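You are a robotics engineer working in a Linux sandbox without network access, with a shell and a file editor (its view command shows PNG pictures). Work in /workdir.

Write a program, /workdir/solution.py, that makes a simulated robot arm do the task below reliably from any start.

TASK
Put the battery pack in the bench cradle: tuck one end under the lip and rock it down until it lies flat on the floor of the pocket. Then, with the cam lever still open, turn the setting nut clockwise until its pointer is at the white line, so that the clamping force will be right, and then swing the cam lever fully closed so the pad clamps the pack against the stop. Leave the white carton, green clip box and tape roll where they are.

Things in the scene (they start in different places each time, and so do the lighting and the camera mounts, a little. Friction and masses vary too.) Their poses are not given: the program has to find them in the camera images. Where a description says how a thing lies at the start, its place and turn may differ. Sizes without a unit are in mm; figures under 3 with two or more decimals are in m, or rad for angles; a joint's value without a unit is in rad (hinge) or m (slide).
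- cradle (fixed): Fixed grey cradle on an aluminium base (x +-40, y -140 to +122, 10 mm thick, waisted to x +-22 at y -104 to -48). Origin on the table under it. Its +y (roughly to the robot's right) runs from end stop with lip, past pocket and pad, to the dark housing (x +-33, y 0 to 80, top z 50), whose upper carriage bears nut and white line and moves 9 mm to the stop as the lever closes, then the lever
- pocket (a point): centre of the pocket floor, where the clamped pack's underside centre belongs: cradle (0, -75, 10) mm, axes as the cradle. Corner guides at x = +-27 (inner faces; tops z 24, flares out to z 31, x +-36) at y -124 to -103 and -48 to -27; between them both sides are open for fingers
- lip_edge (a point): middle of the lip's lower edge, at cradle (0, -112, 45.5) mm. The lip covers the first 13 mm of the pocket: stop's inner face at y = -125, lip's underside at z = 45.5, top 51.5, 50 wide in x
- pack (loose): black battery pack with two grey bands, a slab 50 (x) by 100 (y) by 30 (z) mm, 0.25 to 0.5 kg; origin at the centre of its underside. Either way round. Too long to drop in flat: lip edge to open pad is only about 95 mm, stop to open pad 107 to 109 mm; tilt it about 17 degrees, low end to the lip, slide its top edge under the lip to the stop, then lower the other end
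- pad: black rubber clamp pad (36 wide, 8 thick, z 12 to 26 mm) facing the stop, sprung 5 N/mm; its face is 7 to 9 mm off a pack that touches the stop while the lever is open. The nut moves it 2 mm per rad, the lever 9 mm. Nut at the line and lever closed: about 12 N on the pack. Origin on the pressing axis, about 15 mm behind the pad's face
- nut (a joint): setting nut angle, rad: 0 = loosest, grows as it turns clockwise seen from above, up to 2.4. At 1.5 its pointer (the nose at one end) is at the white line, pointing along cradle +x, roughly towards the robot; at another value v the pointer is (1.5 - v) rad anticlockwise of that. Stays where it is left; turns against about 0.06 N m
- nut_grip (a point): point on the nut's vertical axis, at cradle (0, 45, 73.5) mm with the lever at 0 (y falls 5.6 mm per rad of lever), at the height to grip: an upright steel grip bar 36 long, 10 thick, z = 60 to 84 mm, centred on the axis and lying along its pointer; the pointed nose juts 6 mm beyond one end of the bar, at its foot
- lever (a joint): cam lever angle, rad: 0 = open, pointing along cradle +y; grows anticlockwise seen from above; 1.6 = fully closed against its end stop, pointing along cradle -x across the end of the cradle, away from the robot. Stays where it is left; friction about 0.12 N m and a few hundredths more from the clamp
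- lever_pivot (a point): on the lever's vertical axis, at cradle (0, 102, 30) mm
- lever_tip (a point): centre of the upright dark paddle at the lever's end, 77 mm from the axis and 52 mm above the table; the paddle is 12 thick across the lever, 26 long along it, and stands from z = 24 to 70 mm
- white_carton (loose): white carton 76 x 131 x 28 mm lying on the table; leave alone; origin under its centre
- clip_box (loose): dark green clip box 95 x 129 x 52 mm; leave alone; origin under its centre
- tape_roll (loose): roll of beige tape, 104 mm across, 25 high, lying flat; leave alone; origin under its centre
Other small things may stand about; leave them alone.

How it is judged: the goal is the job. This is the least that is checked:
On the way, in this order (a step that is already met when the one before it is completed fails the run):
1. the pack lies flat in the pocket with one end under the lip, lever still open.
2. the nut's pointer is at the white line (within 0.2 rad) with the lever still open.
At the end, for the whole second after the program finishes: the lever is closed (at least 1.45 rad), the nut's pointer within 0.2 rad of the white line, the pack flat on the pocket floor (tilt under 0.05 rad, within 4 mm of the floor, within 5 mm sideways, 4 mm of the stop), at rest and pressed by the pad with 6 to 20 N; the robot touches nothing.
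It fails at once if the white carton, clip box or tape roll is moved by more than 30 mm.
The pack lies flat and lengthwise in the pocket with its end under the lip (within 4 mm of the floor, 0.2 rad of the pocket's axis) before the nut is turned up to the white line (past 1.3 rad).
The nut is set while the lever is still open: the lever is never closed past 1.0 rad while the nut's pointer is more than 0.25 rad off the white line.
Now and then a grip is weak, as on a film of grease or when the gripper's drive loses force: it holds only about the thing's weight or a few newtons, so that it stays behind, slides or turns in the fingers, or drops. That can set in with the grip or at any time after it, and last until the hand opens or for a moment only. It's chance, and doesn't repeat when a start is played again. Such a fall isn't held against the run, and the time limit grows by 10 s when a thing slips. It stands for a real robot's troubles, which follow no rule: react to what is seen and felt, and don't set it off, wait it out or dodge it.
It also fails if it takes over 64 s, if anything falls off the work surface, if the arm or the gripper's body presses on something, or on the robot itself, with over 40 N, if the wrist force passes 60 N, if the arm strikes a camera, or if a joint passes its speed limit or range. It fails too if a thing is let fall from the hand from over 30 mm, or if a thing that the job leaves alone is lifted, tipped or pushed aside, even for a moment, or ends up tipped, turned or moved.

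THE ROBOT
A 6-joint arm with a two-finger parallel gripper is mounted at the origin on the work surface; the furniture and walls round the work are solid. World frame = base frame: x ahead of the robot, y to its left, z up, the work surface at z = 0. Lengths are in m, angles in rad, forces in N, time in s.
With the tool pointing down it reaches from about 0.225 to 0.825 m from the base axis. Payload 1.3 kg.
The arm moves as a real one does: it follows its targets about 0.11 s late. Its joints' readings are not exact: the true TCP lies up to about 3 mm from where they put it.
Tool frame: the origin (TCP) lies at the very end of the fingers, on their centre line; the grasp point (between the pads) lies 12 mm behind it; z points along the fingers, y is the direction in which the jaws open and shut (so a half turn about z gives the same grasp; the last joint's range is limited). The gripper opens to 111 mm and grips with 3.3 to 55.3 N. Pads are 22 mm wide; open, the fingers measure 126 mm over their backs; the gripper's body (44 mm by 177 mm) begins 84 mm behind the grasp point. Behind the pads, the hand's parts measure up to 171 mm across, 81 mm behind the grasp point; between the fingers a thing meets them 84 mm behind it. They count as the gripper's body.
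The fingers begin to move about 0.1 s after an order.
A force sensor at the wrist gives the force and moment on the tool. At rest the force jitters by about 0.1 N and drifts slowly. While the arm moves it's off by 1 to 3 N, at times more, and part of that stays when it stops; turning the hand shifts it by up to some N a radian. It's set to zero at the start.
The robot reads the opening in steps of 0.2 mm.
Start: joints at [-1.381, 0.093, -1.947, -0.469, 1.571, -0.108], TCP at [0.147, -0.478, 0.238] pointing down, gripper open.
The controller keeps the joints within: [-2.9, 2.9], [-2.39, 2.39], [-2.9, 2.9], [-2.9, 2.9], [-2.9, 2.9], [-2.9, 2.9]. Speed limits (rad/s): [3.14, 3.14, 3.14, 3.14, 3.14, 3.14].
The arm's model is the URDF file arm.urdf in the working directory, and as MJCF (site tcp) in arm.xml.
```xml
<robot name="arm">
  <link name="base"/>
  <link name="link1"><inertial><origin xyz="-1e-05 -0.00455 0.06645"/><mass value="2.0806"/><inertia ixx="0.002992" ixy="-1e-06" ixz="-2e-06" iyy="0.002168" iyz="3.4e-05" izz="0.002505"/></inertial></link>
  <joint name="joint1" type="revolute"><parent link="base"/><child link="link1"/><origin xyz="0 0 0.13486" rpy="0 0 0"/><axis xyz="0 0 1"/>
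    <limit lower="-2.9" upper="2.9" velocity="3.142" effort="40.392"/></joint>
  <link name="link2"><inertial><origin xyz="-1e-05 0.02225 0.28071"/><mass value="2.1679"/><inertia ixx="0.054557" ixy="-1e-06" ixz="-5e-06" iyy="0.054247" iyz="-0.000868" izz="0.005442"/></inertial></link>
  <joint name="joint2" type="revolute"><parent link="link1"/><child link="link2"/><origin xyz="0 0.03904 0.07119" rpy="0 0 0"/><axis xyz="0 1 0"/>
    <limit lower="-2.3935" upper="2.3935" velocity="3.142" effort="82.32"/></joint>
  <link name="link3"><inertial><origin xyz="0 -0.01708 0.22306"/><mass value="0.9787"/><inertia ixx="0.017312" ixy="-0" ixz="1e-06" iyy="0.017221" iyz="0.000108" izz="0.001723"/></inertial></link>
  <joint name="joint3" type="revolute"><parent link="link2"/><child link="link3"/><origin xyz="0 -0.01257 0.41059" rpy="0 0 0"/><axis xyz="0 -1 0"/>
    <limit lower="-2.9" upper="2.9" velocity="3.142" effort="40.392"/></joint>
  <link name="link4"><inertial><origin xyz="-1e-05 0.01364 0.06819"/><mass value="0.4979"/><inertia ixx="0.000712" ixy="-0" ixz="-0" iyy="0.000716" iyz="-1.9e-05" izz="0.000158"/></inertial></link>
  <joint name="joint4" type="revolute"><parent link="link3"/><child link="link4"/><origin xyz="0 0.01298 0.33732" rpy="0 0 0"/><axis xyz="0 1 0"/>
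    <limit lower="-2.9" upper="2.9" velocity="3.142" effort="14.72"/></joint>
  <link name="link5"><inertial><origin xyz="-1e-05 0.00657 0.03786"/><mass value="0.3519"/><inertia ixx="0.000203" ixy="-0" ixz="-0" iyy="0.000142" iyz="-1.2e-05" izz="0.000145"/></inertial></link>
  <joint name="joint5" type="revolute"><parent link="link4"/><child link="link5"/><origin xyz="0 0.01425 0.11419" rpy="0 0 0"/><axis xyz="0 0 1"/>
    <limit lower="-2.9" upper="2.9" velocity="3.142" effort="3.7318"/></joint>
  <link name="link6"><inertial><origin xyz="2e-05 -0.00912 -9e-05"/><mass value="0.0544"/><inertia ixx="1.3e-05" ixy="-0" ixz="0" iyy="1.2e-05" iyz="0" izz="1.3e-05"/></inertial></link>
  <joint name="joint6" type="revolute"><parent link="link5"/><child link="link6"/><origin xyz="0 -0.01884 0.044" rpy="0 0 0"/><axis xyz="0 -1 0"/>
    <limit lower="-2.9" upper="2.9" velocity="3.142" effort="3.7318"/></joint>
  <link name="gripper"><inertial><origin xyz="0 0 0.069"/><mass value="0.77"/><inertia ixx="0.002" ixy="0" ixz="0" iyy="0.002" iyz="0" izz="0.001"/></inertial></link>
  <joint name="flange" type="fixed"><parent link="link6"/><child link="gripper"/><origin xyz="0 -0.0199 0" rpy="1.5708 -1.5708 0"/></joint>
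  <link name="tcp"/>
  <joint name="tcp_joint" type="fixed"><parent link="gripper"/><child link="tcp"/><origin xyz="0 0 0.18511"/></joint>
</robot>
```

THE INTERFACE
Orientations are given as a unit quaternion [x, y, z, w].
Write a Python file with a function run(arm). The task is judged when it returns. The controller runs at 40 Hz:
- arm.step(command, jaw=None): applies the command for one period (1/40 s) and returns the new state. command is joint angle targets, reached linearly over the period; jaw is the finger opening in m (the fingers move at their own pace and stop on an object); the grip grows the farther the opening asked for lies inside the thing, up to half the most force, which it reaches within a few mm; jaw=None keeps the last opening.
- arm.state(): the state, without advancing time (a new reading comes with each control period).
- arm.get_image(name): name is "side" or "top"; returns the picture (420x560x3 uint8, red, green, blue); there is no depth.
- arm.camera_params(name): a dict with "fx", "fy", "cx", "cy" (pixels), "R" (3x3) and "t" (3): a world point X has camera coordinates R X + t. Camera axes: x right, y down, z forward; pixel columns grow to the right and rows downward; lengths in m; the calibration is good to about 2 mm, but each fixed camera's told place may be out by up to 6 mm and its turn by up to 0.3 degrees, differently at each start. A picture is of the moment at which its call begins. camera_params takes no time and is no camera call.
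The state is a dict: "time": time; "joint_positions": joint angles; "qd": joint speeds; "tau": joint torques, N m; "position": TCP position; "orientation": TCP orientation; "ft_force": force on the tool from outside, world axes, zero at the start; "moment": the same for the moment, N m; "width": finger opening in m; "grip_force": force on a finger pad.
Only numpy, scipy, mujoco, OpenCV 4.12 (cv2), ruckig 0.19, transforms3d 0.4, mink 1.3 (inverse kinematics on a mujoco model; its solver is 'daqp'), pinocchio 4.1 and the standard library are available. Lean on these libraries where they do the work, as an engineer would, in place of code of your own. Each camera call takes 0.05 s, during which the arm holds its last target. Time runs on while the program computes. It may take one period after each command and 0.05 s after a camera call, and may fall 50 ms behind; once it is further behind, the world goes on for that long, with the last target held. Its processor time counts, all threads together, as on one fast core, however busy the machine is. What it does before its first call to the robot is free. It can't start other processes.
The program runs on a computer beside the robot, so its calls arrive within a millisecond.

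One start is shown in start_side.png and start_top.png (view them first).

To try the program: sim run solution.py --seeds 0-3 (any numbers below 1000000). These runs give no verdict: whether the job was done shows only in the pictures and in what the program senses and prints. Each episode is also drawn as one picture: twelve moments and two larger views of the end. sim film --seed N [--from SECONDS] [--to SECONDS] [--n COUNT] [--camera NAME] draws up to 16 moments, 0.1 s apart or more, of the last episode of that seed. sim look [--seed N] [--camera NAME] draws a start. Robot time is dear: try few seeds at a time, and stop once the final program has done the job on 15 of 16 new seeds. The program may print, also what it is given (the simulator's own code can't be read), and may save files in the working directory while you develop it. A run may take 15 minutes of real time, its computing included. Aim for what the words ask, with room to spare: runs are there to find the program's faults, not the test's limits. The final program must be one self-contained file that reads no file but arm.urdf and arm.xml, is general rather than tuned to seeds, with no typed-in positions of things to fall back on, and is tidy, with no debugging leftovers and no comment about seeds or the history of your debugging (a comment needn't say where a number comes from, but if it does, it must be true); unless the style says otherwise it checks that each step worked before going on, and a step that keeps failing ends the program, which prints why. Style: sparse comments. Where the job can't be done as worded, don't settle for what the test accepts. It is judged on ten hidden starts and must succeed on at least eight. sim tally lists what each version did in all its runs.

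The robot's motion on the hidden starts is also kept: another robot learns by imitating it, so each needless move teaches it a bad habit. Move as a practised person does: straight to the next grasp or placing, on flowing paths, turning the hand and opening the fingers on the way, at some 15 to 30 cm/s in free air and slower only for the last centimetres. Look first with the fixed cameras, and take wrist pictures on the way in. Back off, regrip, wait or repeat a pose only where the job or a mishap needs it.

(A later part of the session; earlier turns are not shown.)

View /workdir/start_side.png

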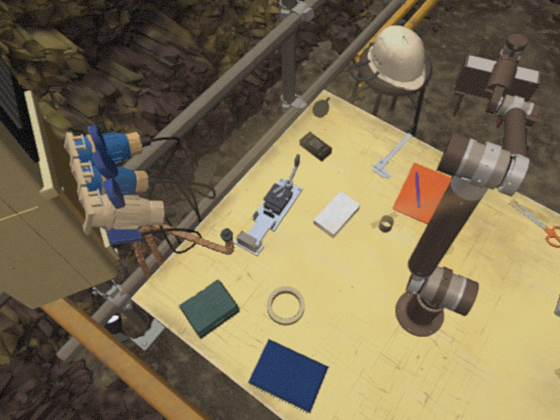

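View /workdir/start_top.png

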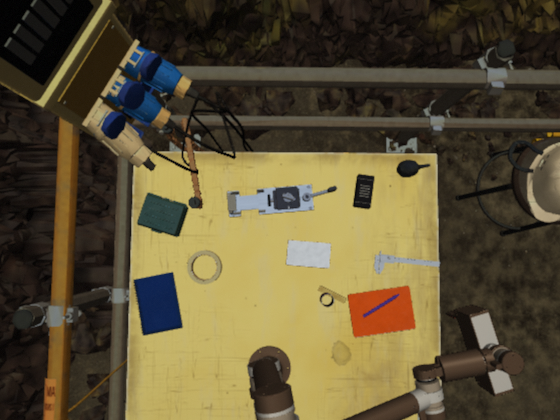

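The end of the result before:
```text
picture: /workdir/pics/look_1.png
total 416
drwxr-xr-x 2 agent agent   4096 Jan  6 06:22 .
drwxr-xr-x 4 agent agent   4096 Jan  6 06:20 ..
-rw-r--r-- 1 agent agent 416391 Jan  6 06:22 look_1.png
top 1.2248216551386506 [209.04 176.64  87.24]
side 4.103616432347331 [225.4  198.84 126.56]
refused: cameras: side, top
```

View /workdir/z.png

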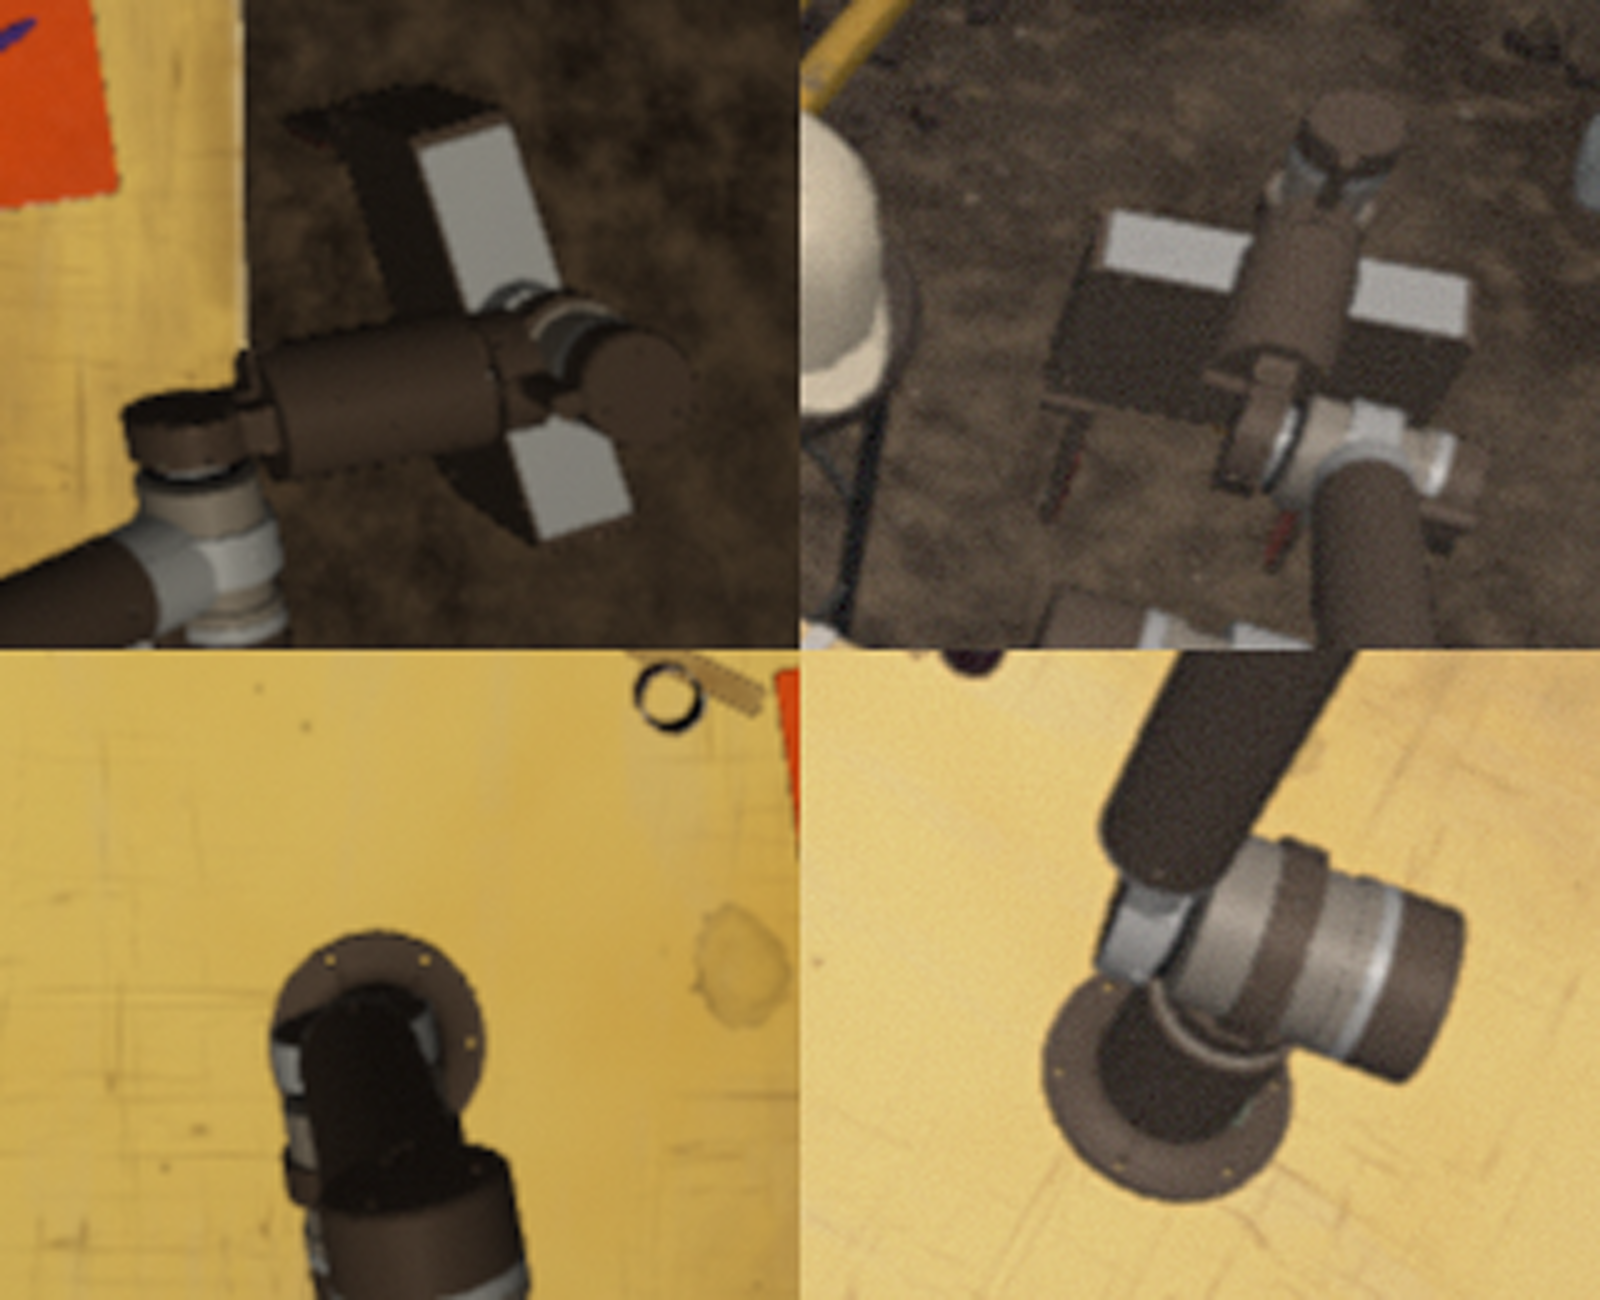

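```bash
cd /workdir; cat > proto.py <<'E'
import pickle,glob,cv2,numpy as np,time
from scipy.ndimage import map_coordinates
D=[pickle.load(open(f,'rb')) for f in sorted(glob.glob('cap/*.pkl'))]
def proj(p,X):
    c=X@p['R'].T+p['t']; return np.stack([p['fx']*c[...,0]/c[...,2]+p['cx'],p['fy']*c[...,1]/c[...,2]+p['cy']],-1)
def rect(im,p,pose,z,xs,ys):
    X,Y=np.meshgrid(xs,ys,indexing='ij');c,s=np.cos(pose[2]),np.sin(pose[2])
    P=np.stack([pose[0]+c*X-s*Y,pose[1]+s*X+c*Y,X*0+z],-1);u=proj(p,P).astype(np.float32)
    return cv2.remap(im,u[...,0],u[...,1],cv2.INTER_CUBIC)
def tri(d,a,b):
    A=[];B=[]
    for n,u in(('top',a),('side',b)):
        p=d[n+'_p'];o=-p['R'].T@p['t'];r=p['R'].T@[(u[0]-p['cx'])/p['fx'],(u[1]-p['cy'])/p['fy'],1];r/=np.linalg.norm(r)
        M=np.eye(3)-np.outer(r,r);A.append(M);B.append(M@o)
    return np.linalg.lstsq(np.vstack(A),np.hstack(B),rcond=None)[0]
if __name__=='__main__':
    d=D[0]
    print(tri(d,(202,202),(223,241)))
    print(tri(d,(400+418/5,290+148/5),(400+(1112-800)/5,10+210/5)),tri(d,(400+512/5,290+123/5),(400+(1105-800)/5,10+266/5)))
    print(tri(d,(400+418/5,290+148/5),(400+(1105-800)/5,10+266/5)),tri(d,(400+512/5,290+123/5),(400+(1112-800)/5,10+210/5)))
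    out=[]
    for d in D[:3]:
      for n in('top','side'):
        im=d[n][0].astype(np.float32)
        r=rect(im,d[n+'_p'],(0,0,0),0,np.arange(.75,-.1,-.002),np.arange(.55,-.6,-.002))
        y=(r[...,0]+r[...,1])/2-r[...,2]
        out.append(np.vstack([r[...,::-1],np.dstack([y*1.5+40]*3)]))
    cv2.imwrite('z.png',np.hstack(out[:4]))
E
python proto.py
```

View /workdir/z.png

```text
[0.48257343 0.19184278 0.20755591]
[ 0.22352631 -0.42583815  0.44917467] [ 0.22373783 -0.50648903  0.35519567]
[ 0.21772748 -0.44441224  0.40465202] [ 0.22959761 -0.48401821  0.40453642]
[ WARN:0@1.480] global loadsave.cpp:1063 imwrite_ Unsupported depth image for selected encoder is fallbacked to CV_8U.
```

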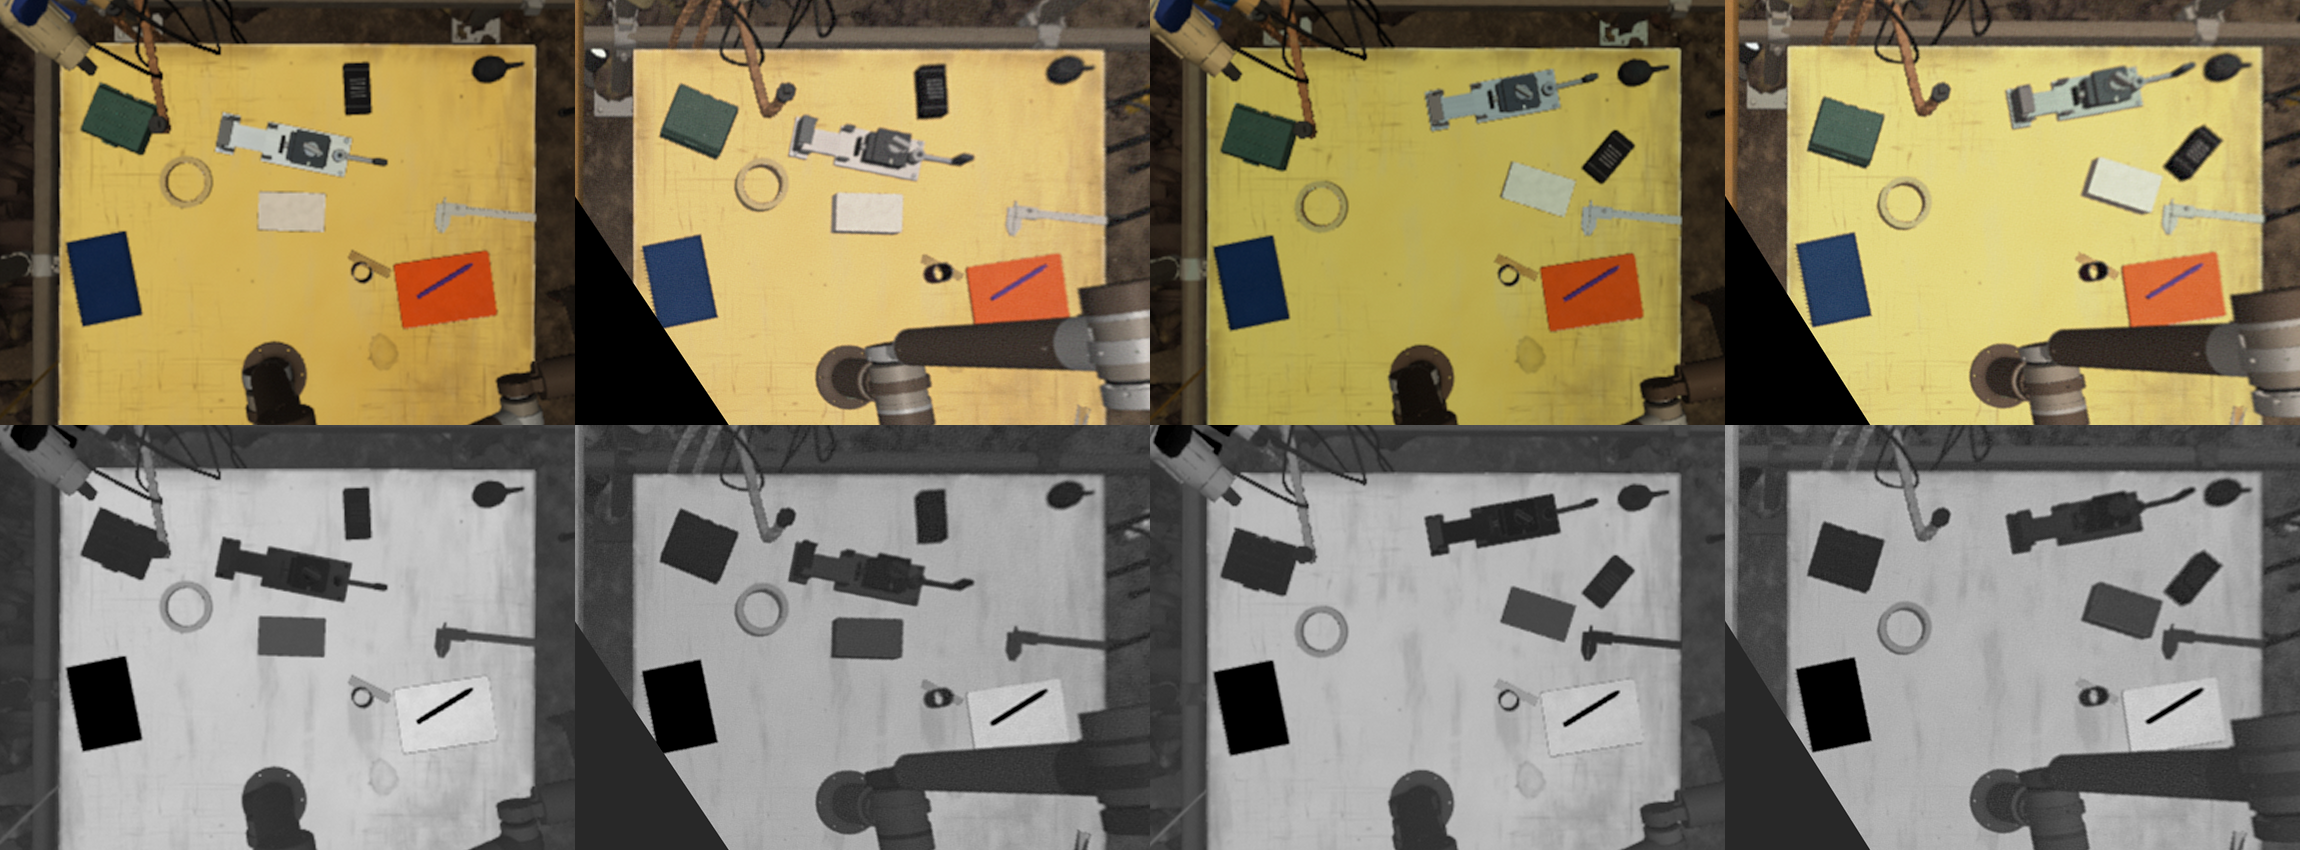

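```bash
cd /workdir; cat > vis.py <<'E'
import numpy as np, cv2
from scipy.spatial.transform import Rotation as Rot
from scipy.ndimage import map_coordinates, gaussian_filter1d
MM=1e-3
def prism(outline,z0,z1):
    return np.array([(x,y,z) for z in (z0,z1) for x,y in outline])*MM
def box(x0,x1,y0,y1,z0,z1):
    return prism([(x0,y0),(x1,y0),(x1,y1),(x0,y1)],z0,z1)
def disc(r,z0,z1,n=32):
    a=np.arange(n)*2*np.pi/n
    return prism(np.c_[r*np.cos(a),r*np.sin(a)],z0,z1)
def frame(x,y,yaw,z=0.):
    T=np.eye(4);c,s=np.cos(yaw),np.sin(yaw);T[:2,:2]=[[c,-s],[s,c]];T[:3,3]=x,y,z;return T
def apply(T,X): return X@T[:3,:3].T+T[:3,3]
class Camera:
    def __init__(s,p):
        s.R0=np.array(p['R']);s.C0=-s.R0.T@p['t'];s.f=np.array([p['fx'],p['fy']]);s.c=np.array([p['cx'],p['cy']]);s.correct(np.zeros(6))
    def correct(s,e):
        s.C=s.C0+e[:3];s.R=s.R0@Rot.from_rotvec(e[3:]).as_matrix()
    def project(s,X):
        c=(X-s.C)@s.R.T;return c[...,:2]/c[...,2:]*s.f+s.c
def yellow(im):
    im=im.astype(np.float32);return (im[...,0]+im[...,1])/2-im[...,2]
def outline(cam,T,parts,hide=(),step=1.5):
    hulls=[]
    for P in list(parts)+list(hide):
        u=cam.project(apply(T,P));i=cv2.convexHull(u.astype(np.float32),returnPoints=False)[:,0]
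        d=np.roll(u[i],-1,0)-u[i];L=np.linalg.norm(d,axis=1)
        hulls.append((P[i],u[i],np.c_[d[:,1],-d[:,0]]/L[:,None],L))
    X,N,own=[],[],[]
    for k,(P,u,n,L) in enumerate(hulls[:len(parts)]):
        for j in range(len(P)):
            m=1.5 if len(P)<12 else 0
            cnt=int((L[j]-2*m)/step)
            if cnt<1: continue
            t=(m+(np.arange(cnt)+.5)/cnt*(L[j]-2*m))/L[j]
            X.append(P[j]+t[:,None]*(P[(j+1)%len(P)]-P[j]));N+= [n[j]]*cnt;own+=[k]*cnt
    X,N,own=np.vstack(X),np.array(N),np.array(own)
    v=cam.project(apply(T,X))+N;keep=np.ones(len(X),bool)
    for k,(P,u,n,L) in enumerate(hulls):
        keep&=(own==k)|((v@n.T-(u*n).sum(1)).max(1)>0.7)
    return X[keep],N[keep]
def edges(ch,u,N,reach,least):
    s=np.arange(-reach-2,reach+2.01,.25);p=u[:,None]+s[:,None]*N[:,None]
    g=gaussian_filter1d(map_coordinates(ch,[p[...,1],p[...,0]],order=1,mode='nearest'),2.4,axis=1,order=1)[:,8:-8]*4
    i=g.argmax(1);ok=(i>0)&(i<g.shape[1]-1);i=i.clip(1,g.shape[1]-2);r=np.arange(len(u))
    a,b,c=g[r,i-1],g[r,i],g[r,i+1]
    off=s[8:-8][i]+.125*(a-c)/np.minimum(a-2*b+c,-1e-6)
    return off,ok&(b>least)
def fit(cam,ch,Tf,p,parts,hide=(),reaches=(5,3,2,2),least=12):
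    p=np.array(p,float)
    for reach in reaches:
        X,N=outline(cam,Tf(p),parts,hide);u=cam.project(apply(Tf(p),X));off,ok=edges(ch,u,N,reach,least)
        J=np.stack([((cam.project(apply(Tf(p+1e-4*e),X))-u)*N).sum(1)/1e-4 for e in np.eye(len(p))],1)
        d=np.zeros(len(p))
        for sc in(reach,reach/2,.5,.4):
            w=ok/(1+((off-J@d)/sc)**2)
            d=np.linalg.solve(J.T@(J*w[:,None])+1e-3*np.eye(len(p)),J.T@(w*off))
        p+=d
    return p,X,N,off-J@d,ok,u+N*off[:,None]
E
cat > t1.py <<'E'
from proto import *
from vis import *
BASE=[box(-40,40,-140,-104,0,10),box(-22,22,-104,-48,0,10),box(-40,40,-48,122,0,10)]
HIDE=[box(-33,33,0,80,10,60),box(-27,27,-137,-112,10,52),box(-36,36,-124,-103,24,31),box(-36,36,-48,-27,24,31),box(-8,8,100,190,24,40)]
res=[]
for d in D:
    cam=Camera(d['top_p']);im=d['top'][0]
    xs=np.arange(.2,.72,.004);ys=np.arange(-.55,.45,.004)
    r=rect(im,d['top_p'],(0,0,0),.01,xs,ys);y=yellow(r);tb=np.median(y)
    br=r.astype(np.float32).mean(2);m=(y<.5*tb)
    n,lab,st,ce=cv2.connectedComponentsWithStats(m.astype(np.uint8))
    # template
    light=(m&(br>.6*np.median(br))).astype(np.float32);dark=(m&(br<.6*np.median(br))).astype(np.float32);F=np.dstack([light,dark,(~m).astype(np.float32)])
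    best=(-9,)
    for a in np.arange(np.pi-.6,np.pi+.6,.06):
        t=np.zeros((81,81,3),np.float32)
        def fill(P,c): cv2.fillConvexPoly(t,np.round((apply(frame(0,0,a),P[:4])[:,1::-1]/.004+40)*16).astype(np.int32),c,shift=4)
        fill(box(-52,52,-150,130,0,0),(0,0,1))
        for P in BASE: fill(P,(1,0,0))
        fill(HIDE[0],(0,1,0))
        s=cv2.matchTemplate(cv2.copyMakeBorder(F,40,40,40,40,0),t,cv2.TM_CCORR)/t.sum();_,v,_,l=cv2.minMaxLoc(s)
        if v>best[0]: best=(v,xs[l[1]],ys[l[0]],a)
    o={}
    for n in('top','side'):
        cam=Camera(d[n+'_p']);p,X,N,r,ok,_=fit(cam,yellow(d[n][0]),lambda p:frame(*p),best[1:],BASE,HIDE,(6,4,2,2))
        o[n]=p;o[n+'r']=(np.median(r[ok]).round(2),r[ok].std().round(2),ok.mean().round(2))
    print(round(best[0],2),o['top'].round(4),((o['side']-o['top'])*1000).round(1),*[np.array(o[k]) for k in('topr','sider')]);res.append(o)
pickle.dump(res,open('res.pkl','wb'))
xs=np.arange(-.06,.06,.00025);ys=np.arange(-.155,.21,.00025);out=[]
for n,z in(('top',.01),('top',.055),('side',.01),('side',.055)):
    a=np.mean([rect(d[n][0],d[n+'_p'],o[n],z,xs,ys) for d,o in zip(D,res)],0).astype(np.uint8)[...,::-1].copy()
    for y in range(-140,201,20): a[:12,int((y+155)*4)]=0;cv2.putText(a,str(y),(int((y+155)*4)-10,25),0,.4,(0,0,0))
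    for x in range(-40,41,20): a[(x+60)*4,:15]=0
    out.append(a)
cv2.imwrite('z.png',np.vstack(out))
E
python t1.py
```

View /workdir/z.png

```text
0.86 [ 0.459  -0.0253  2.944 ] [-9.   5.5  5.1] [0.05 0.09 1.  ] [-0.12  0.29  1.  ]
0.85 [ 0.5516 -0.1423  3.3194] [  3.9 -11.9   2.8] [-0.14  0.12  1.  ] [-0.11  0.25  1.  ]
0.84 [ 0.6041 -0.061   3.1769] [ 2.7  0.6 -0.6] [-0.05  0.15  1.  ] [-0.08  0.17  1.  ]
0.85 [ 0.5763 -0.1524  2.9707] [ 5.5 -6.   9.1] [-0.13  0.13  1.  ] [-0.13  0.29  1.  ]
0.84 [ 0.5859 -0.0297  2.9781] [2.6 7.2 4.7] [-0.06  0.12  1.  ] [-0.15  0.33  0.97]
0.87 [0.4641 0.0454 3.0508] [0.3 0.4 7.5] [-0.03  0.12  1.  ] [-0.13  0.21  0.99]
0.87 [ 0.5466 -0.0138  3.0946] [ 5.5  2.7 -5.1] [-0.09  0.13  1.  ] [-0.15  0.17  0.91]
0.86 [ 0.5741 -0.0516  3.0364] [ 0.7  4.8 -0.9] [-0.05  0.11  1.  ] [-0.13  0.25  1.  ]
0.86 [ 0.5821 -0.1114  3.2581] [ 0.2 -3.3  0.2] [-0.05  0.18  1.  ] [-0.11  0.18  1.  ]
0.87 [ 0.5845 -0.0394  3.2517] [-7.5  5.8  8.9] [-0.03  0.13  1.  ] [-0.12  0.35  1.  ]
0.86 [ 0.5598 -0.081   3.0004] [-0.8  6.2  4.5] [-0.09  0.13  1.  ] [-0.14  0.25  1.  ]
0.82 [ 0.4666 -0.1282  2.9528] [18.1  0.7  7.2] [-0.1   0.11  1.  ] [-0.12  0.17  1.  ]
0.87 [0.4736 0.0265 3.01  ] [ 2.7 -2.6  8.1] [0.01 0.12 1.  ] [-0.1   0.14  0.97]
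0.85 [ 0.6054 -0.0398  3.0462] [-13.2  -5.6   4.3] [-0.02  0.13  1.  ] [-0.12  0.23  1.  ]
0.85 [5.8310e-01 2.2000e-03 3.2908e+00] [ 5.1 -6.   1.3] [-0.09  0.13  1.  ] [-0.13  0.34  0.97]
0.87 [ 0.5176 -0.0143  2.9599] [-3.   1.   1.6] [-0.06  0.1   1.  ] [-0.19  0.28  0.94]
```

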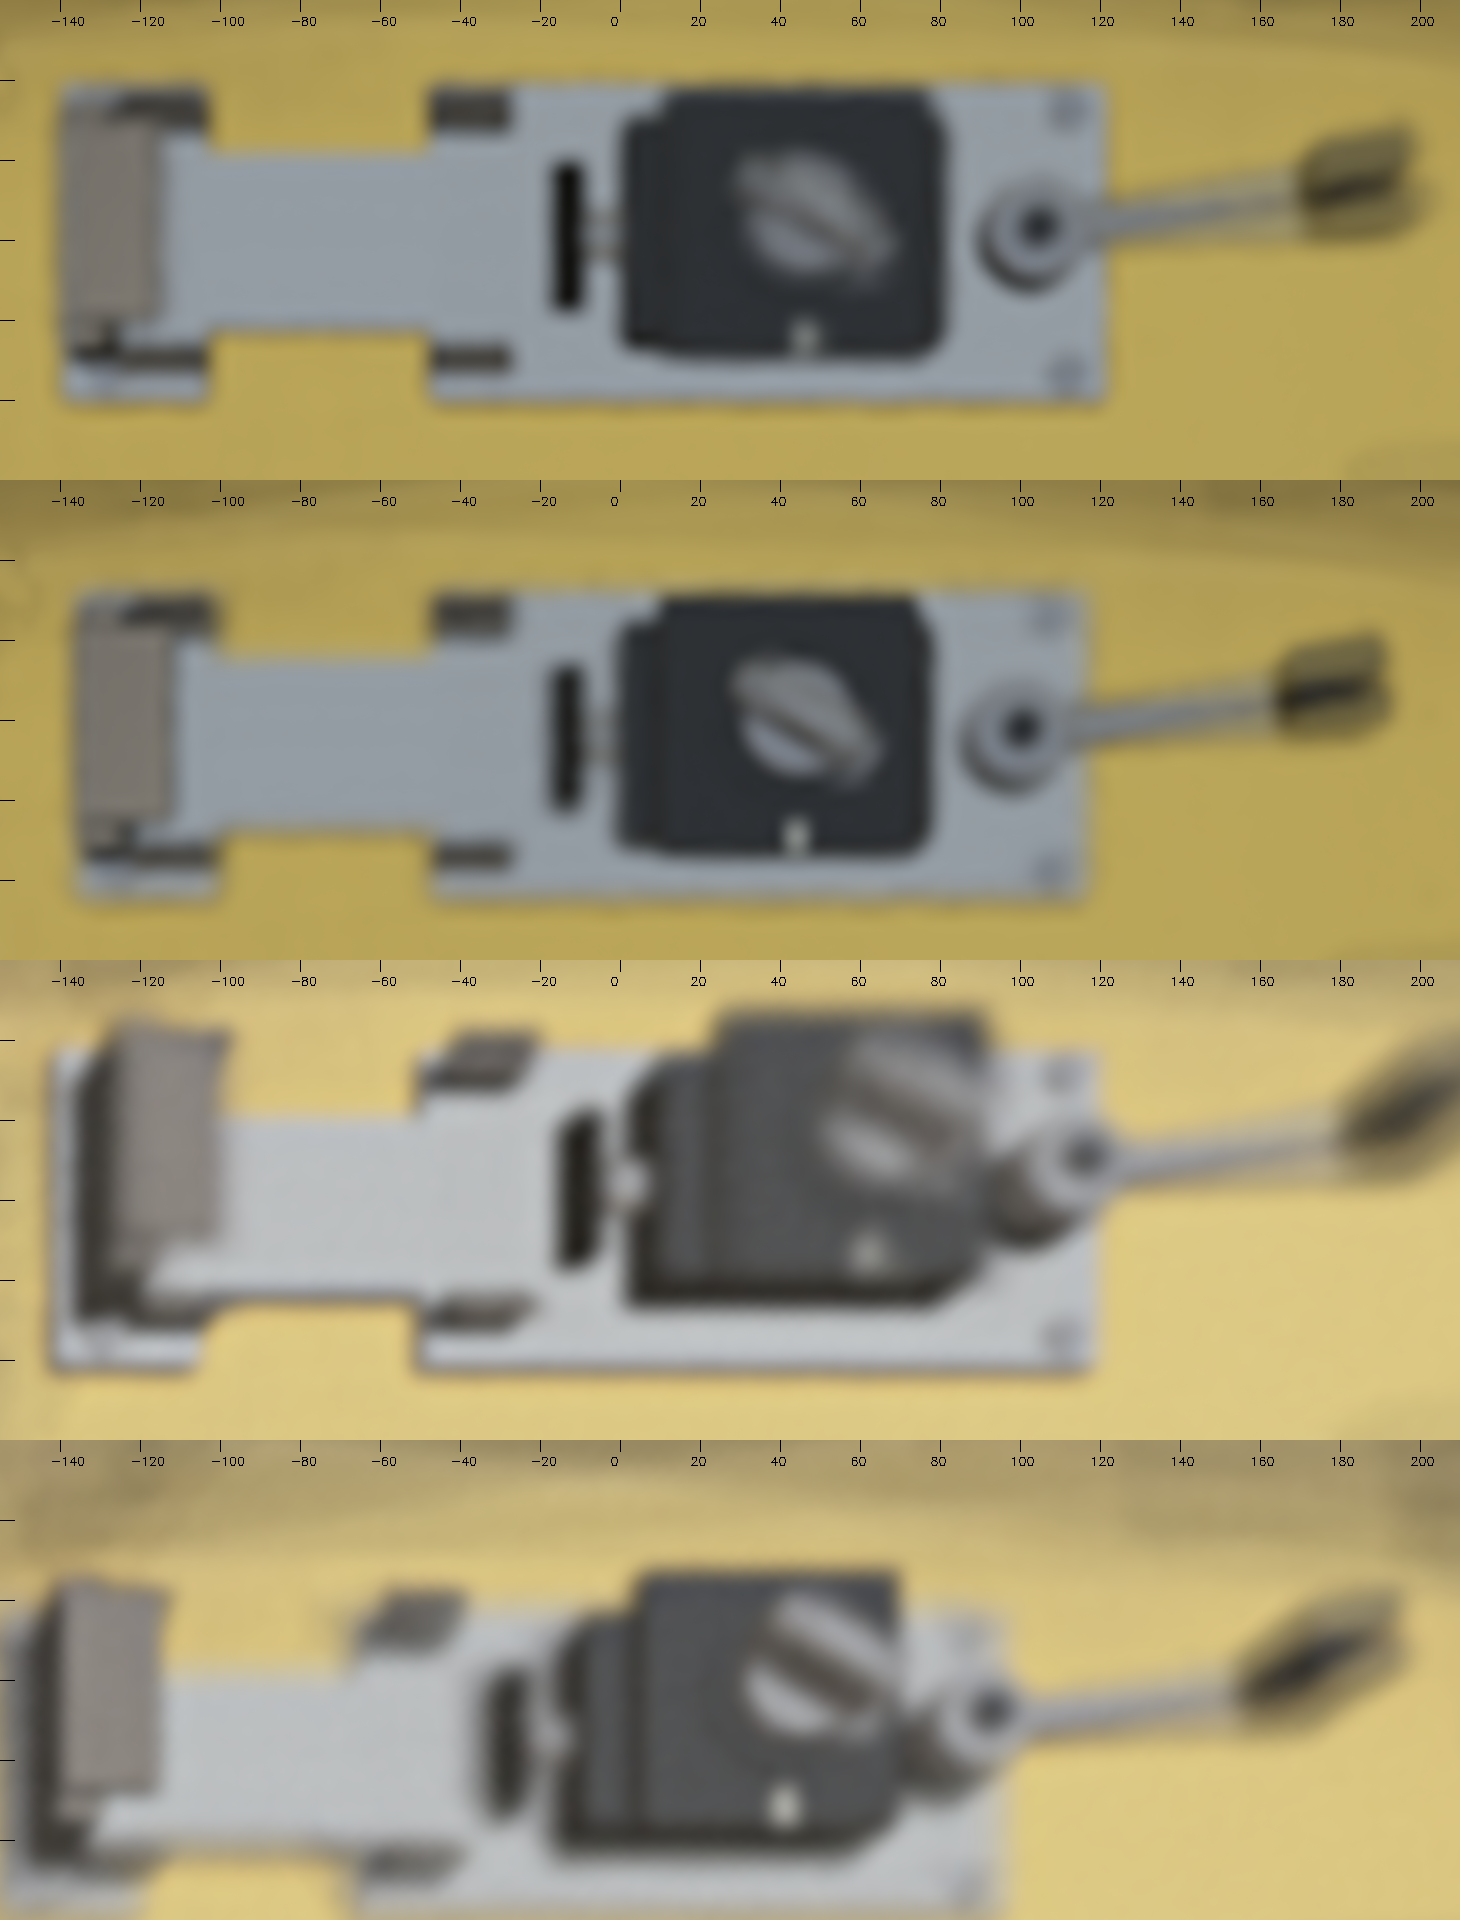

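```bash
cd /workdir; cat > t2.py <<'E'
from proto import *
from vis import *
np.set_printoptions(linewidth=200,suppress=True)
res=pickle.load(open('res.pkl','rb'))
for n in('top','side'):
  for name,xs,ys,ax in(('+y end',np.arange(.015,.03,.001),np.arange(.112,.1321,.001),0),('-y end',np.arange(-.02,.02,.001),np.arange(-.152,-.1319,.001),0),('-x waist',np.arange(-.032,-.0119,.001),np.arange(-.09,-.06,.001),1),('+x waist',np.arange(.012,.0321,.001),np.arange(-.09,-.06,.001),1)):
    a=np.mean([rect(d[n][0],d[n+'_p'],o[n],.01,xs,ys) for d,o in zip(D,res)],0).mean(ax)
    print(n,name);print(np.c_[(ys if ax==0 else xs)*1000,a,yellow(a)].T.round().astype(int))
E
python t2.py
```

```text
top +y end
[[112 113 114 115 116 117 118 119 120 121 122 123 124 125 126 127 128 129 130 131 132]
 [146 146 147 147 147 148 148 149 153 158 164 171 177 182 185 187 187 186 186 186 186]
 [154 154 154 155 156 156 156 154 154 154 155 156 159 162 165 166 166 166 166 166 166]
 [161 161 161 162 164 164 162 155 145 132 116 102  92  87  87  88  89  89  89  89  89]
 [-11 -11 -11 -11 -12 -12 -10  -3   8  24  43  62  76  85  89  88  87  87  86  86  86]]
top -y end
[[-152 -151 -150 -149 -148 -147 -146 -145 -144 -143 -142 -141 -140 -139 -138 -137 -136 -135 -134 -133 -132]
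 [ 183  183  184  184  184  184  183  180  175  167  158  147  137  128  122  119  118  118  118  119  119]
 [ 163  163  163  163  164  164  162  160  155  149  142  134  127  122  118  116  115  114  114  115  115]
 [  88   88   88   88   88   88   87   85   85   85   88   92   97  102  106  108  109  108  108  108  108]
 [  85   85   85   85   86   86   86   84   80   73   62   48   35   23   14    9    8    8    9    9   10]]
top -x waist
[[-32 -31 -30 -29 -28 -27 -26 -25 -24 -23 -22 -21 -20 -19 -18 -17 -16 -15 -14 -13 -12]
 [180 180 181 182 182 183 183 181 178 174 168 162 156 151 149 148 148 148 148 148 148]
 [159 160 161 161 162 162 162 162 162 161 160 160 159 158 157 157 157 157 157 157 157]
 [ 86  86  86  87  86  86  87  92 101 114 128 142 153 160 164 165 165 164 164 163 164]
 [ 84  84  84  85  86  87  86  80  69  53  36  19   4  -6 -11 -13 -12 -11 -11 -11 -11]]
top +x waist
[[ 12  13  14  15  16  17  18  19  20  21  22  23  24  25  26  27  28  29  30  31  32]
 [149 149 149 149 149 149 147 144 142 143 146 153 161 169 177 182 185 185 185 185 185]
 [157 157 157 157 158 157 155 152 148 145 143 144 147 152 157 162 164 165 164 164 164]
 [164 164 164 164 165 165 164 159 151 140 125 110  97  88  85  85  87  88  88  88  88]
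 [-11 -11 -11 -11 -12 -12 -13 -11  -6   4  19  38  57  73  82  87  88  87  86  86  86]]
side +y end
[[112 113 114 115 116 117 118 119 120 121 122 123 124 125 126 127 128 129 130 131 132]
 [186 186 186 187 189 192 196 201 207 212 216 219 221 222 222 222 221 221 221 221 221]
 [189 189 190 190 191 191 192 193 195 196 198 199 201 201 202 202 202 201 201 201 201]
 [192 193 193 193 191 188 181 172 161 151 142 135 132 130 130 130 131 131 131 131 132]
 [ -5  -5  -5  -4  -2   4  13  25  40  54  65  74  79  81  82  81  81  80  80  79  79]]
side -y end
[[-152 -151 -150 -149 -148 -147 -146 -145 -144 -143 -142 -141 -140 -139 -138 -137 -136 -135 -134 -133 -132]
 [ 203  204  204  204  203  201  195  186  174  163  155  151  148  142  131  116   99   83   71   64   62]
 [ 184  185  185  185  184  180  174  166  156  149  146  146  147  142  132  116   98   81   69   62   59]
 [ 122  122  122  122  120  118  115  113  113  118  127  137  144  143  133  116   97   79   66   58   55]
 [  72   72   72   73   73   73   69   63   52   38   24   12    4    0   -1    0    1    3    4    5    6]]
side -x waist
[[-32 -31 -30 -29 -28 -27 -26 -25 -24 -23 -22 -21 -20 -19 -18 -17 -16 -15 -14 -13 -12]
 [215 215 215 216 217 218 218 218 217 215 211 206 200 195 192 189 188 187 187 187 188]
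 [193 194 194 195 196 196 197 197 197 197 196 195 194 193 192 192 191 191 191 191 191]
 [127 127 127 127 127 126 127 129 134 143 153 166 177 185 191 194 195 194 194 193 193]
 [ 77  77  78  79  80  81  81  78  73  63  50  35  21   9   1  -3  -5  -5  -5  -4  -3]]
side +x waist
[[ 12  13  14  15  16  17  18  19  20  21  22  23  24  25  26  27  28  29  30  31  32]
 [189 189 189 190 190 191 190 188 182 172 160 149 145 151 165 183 200 212 219 222 222]
 [192 192 192 193 193 194 193 191 185 175 161 148 140 141 149 163 177 189 196 200 201]
 [192 193 193 194 195 195 195 194 188 179 164 147 130 119 113 113 118 123 127 129 131]
 [ -2  -2  -2  -3  -3  -3  -4  -4  -5  -5  -4   2  12  27  44  59  71  78  81  81  81]]
```

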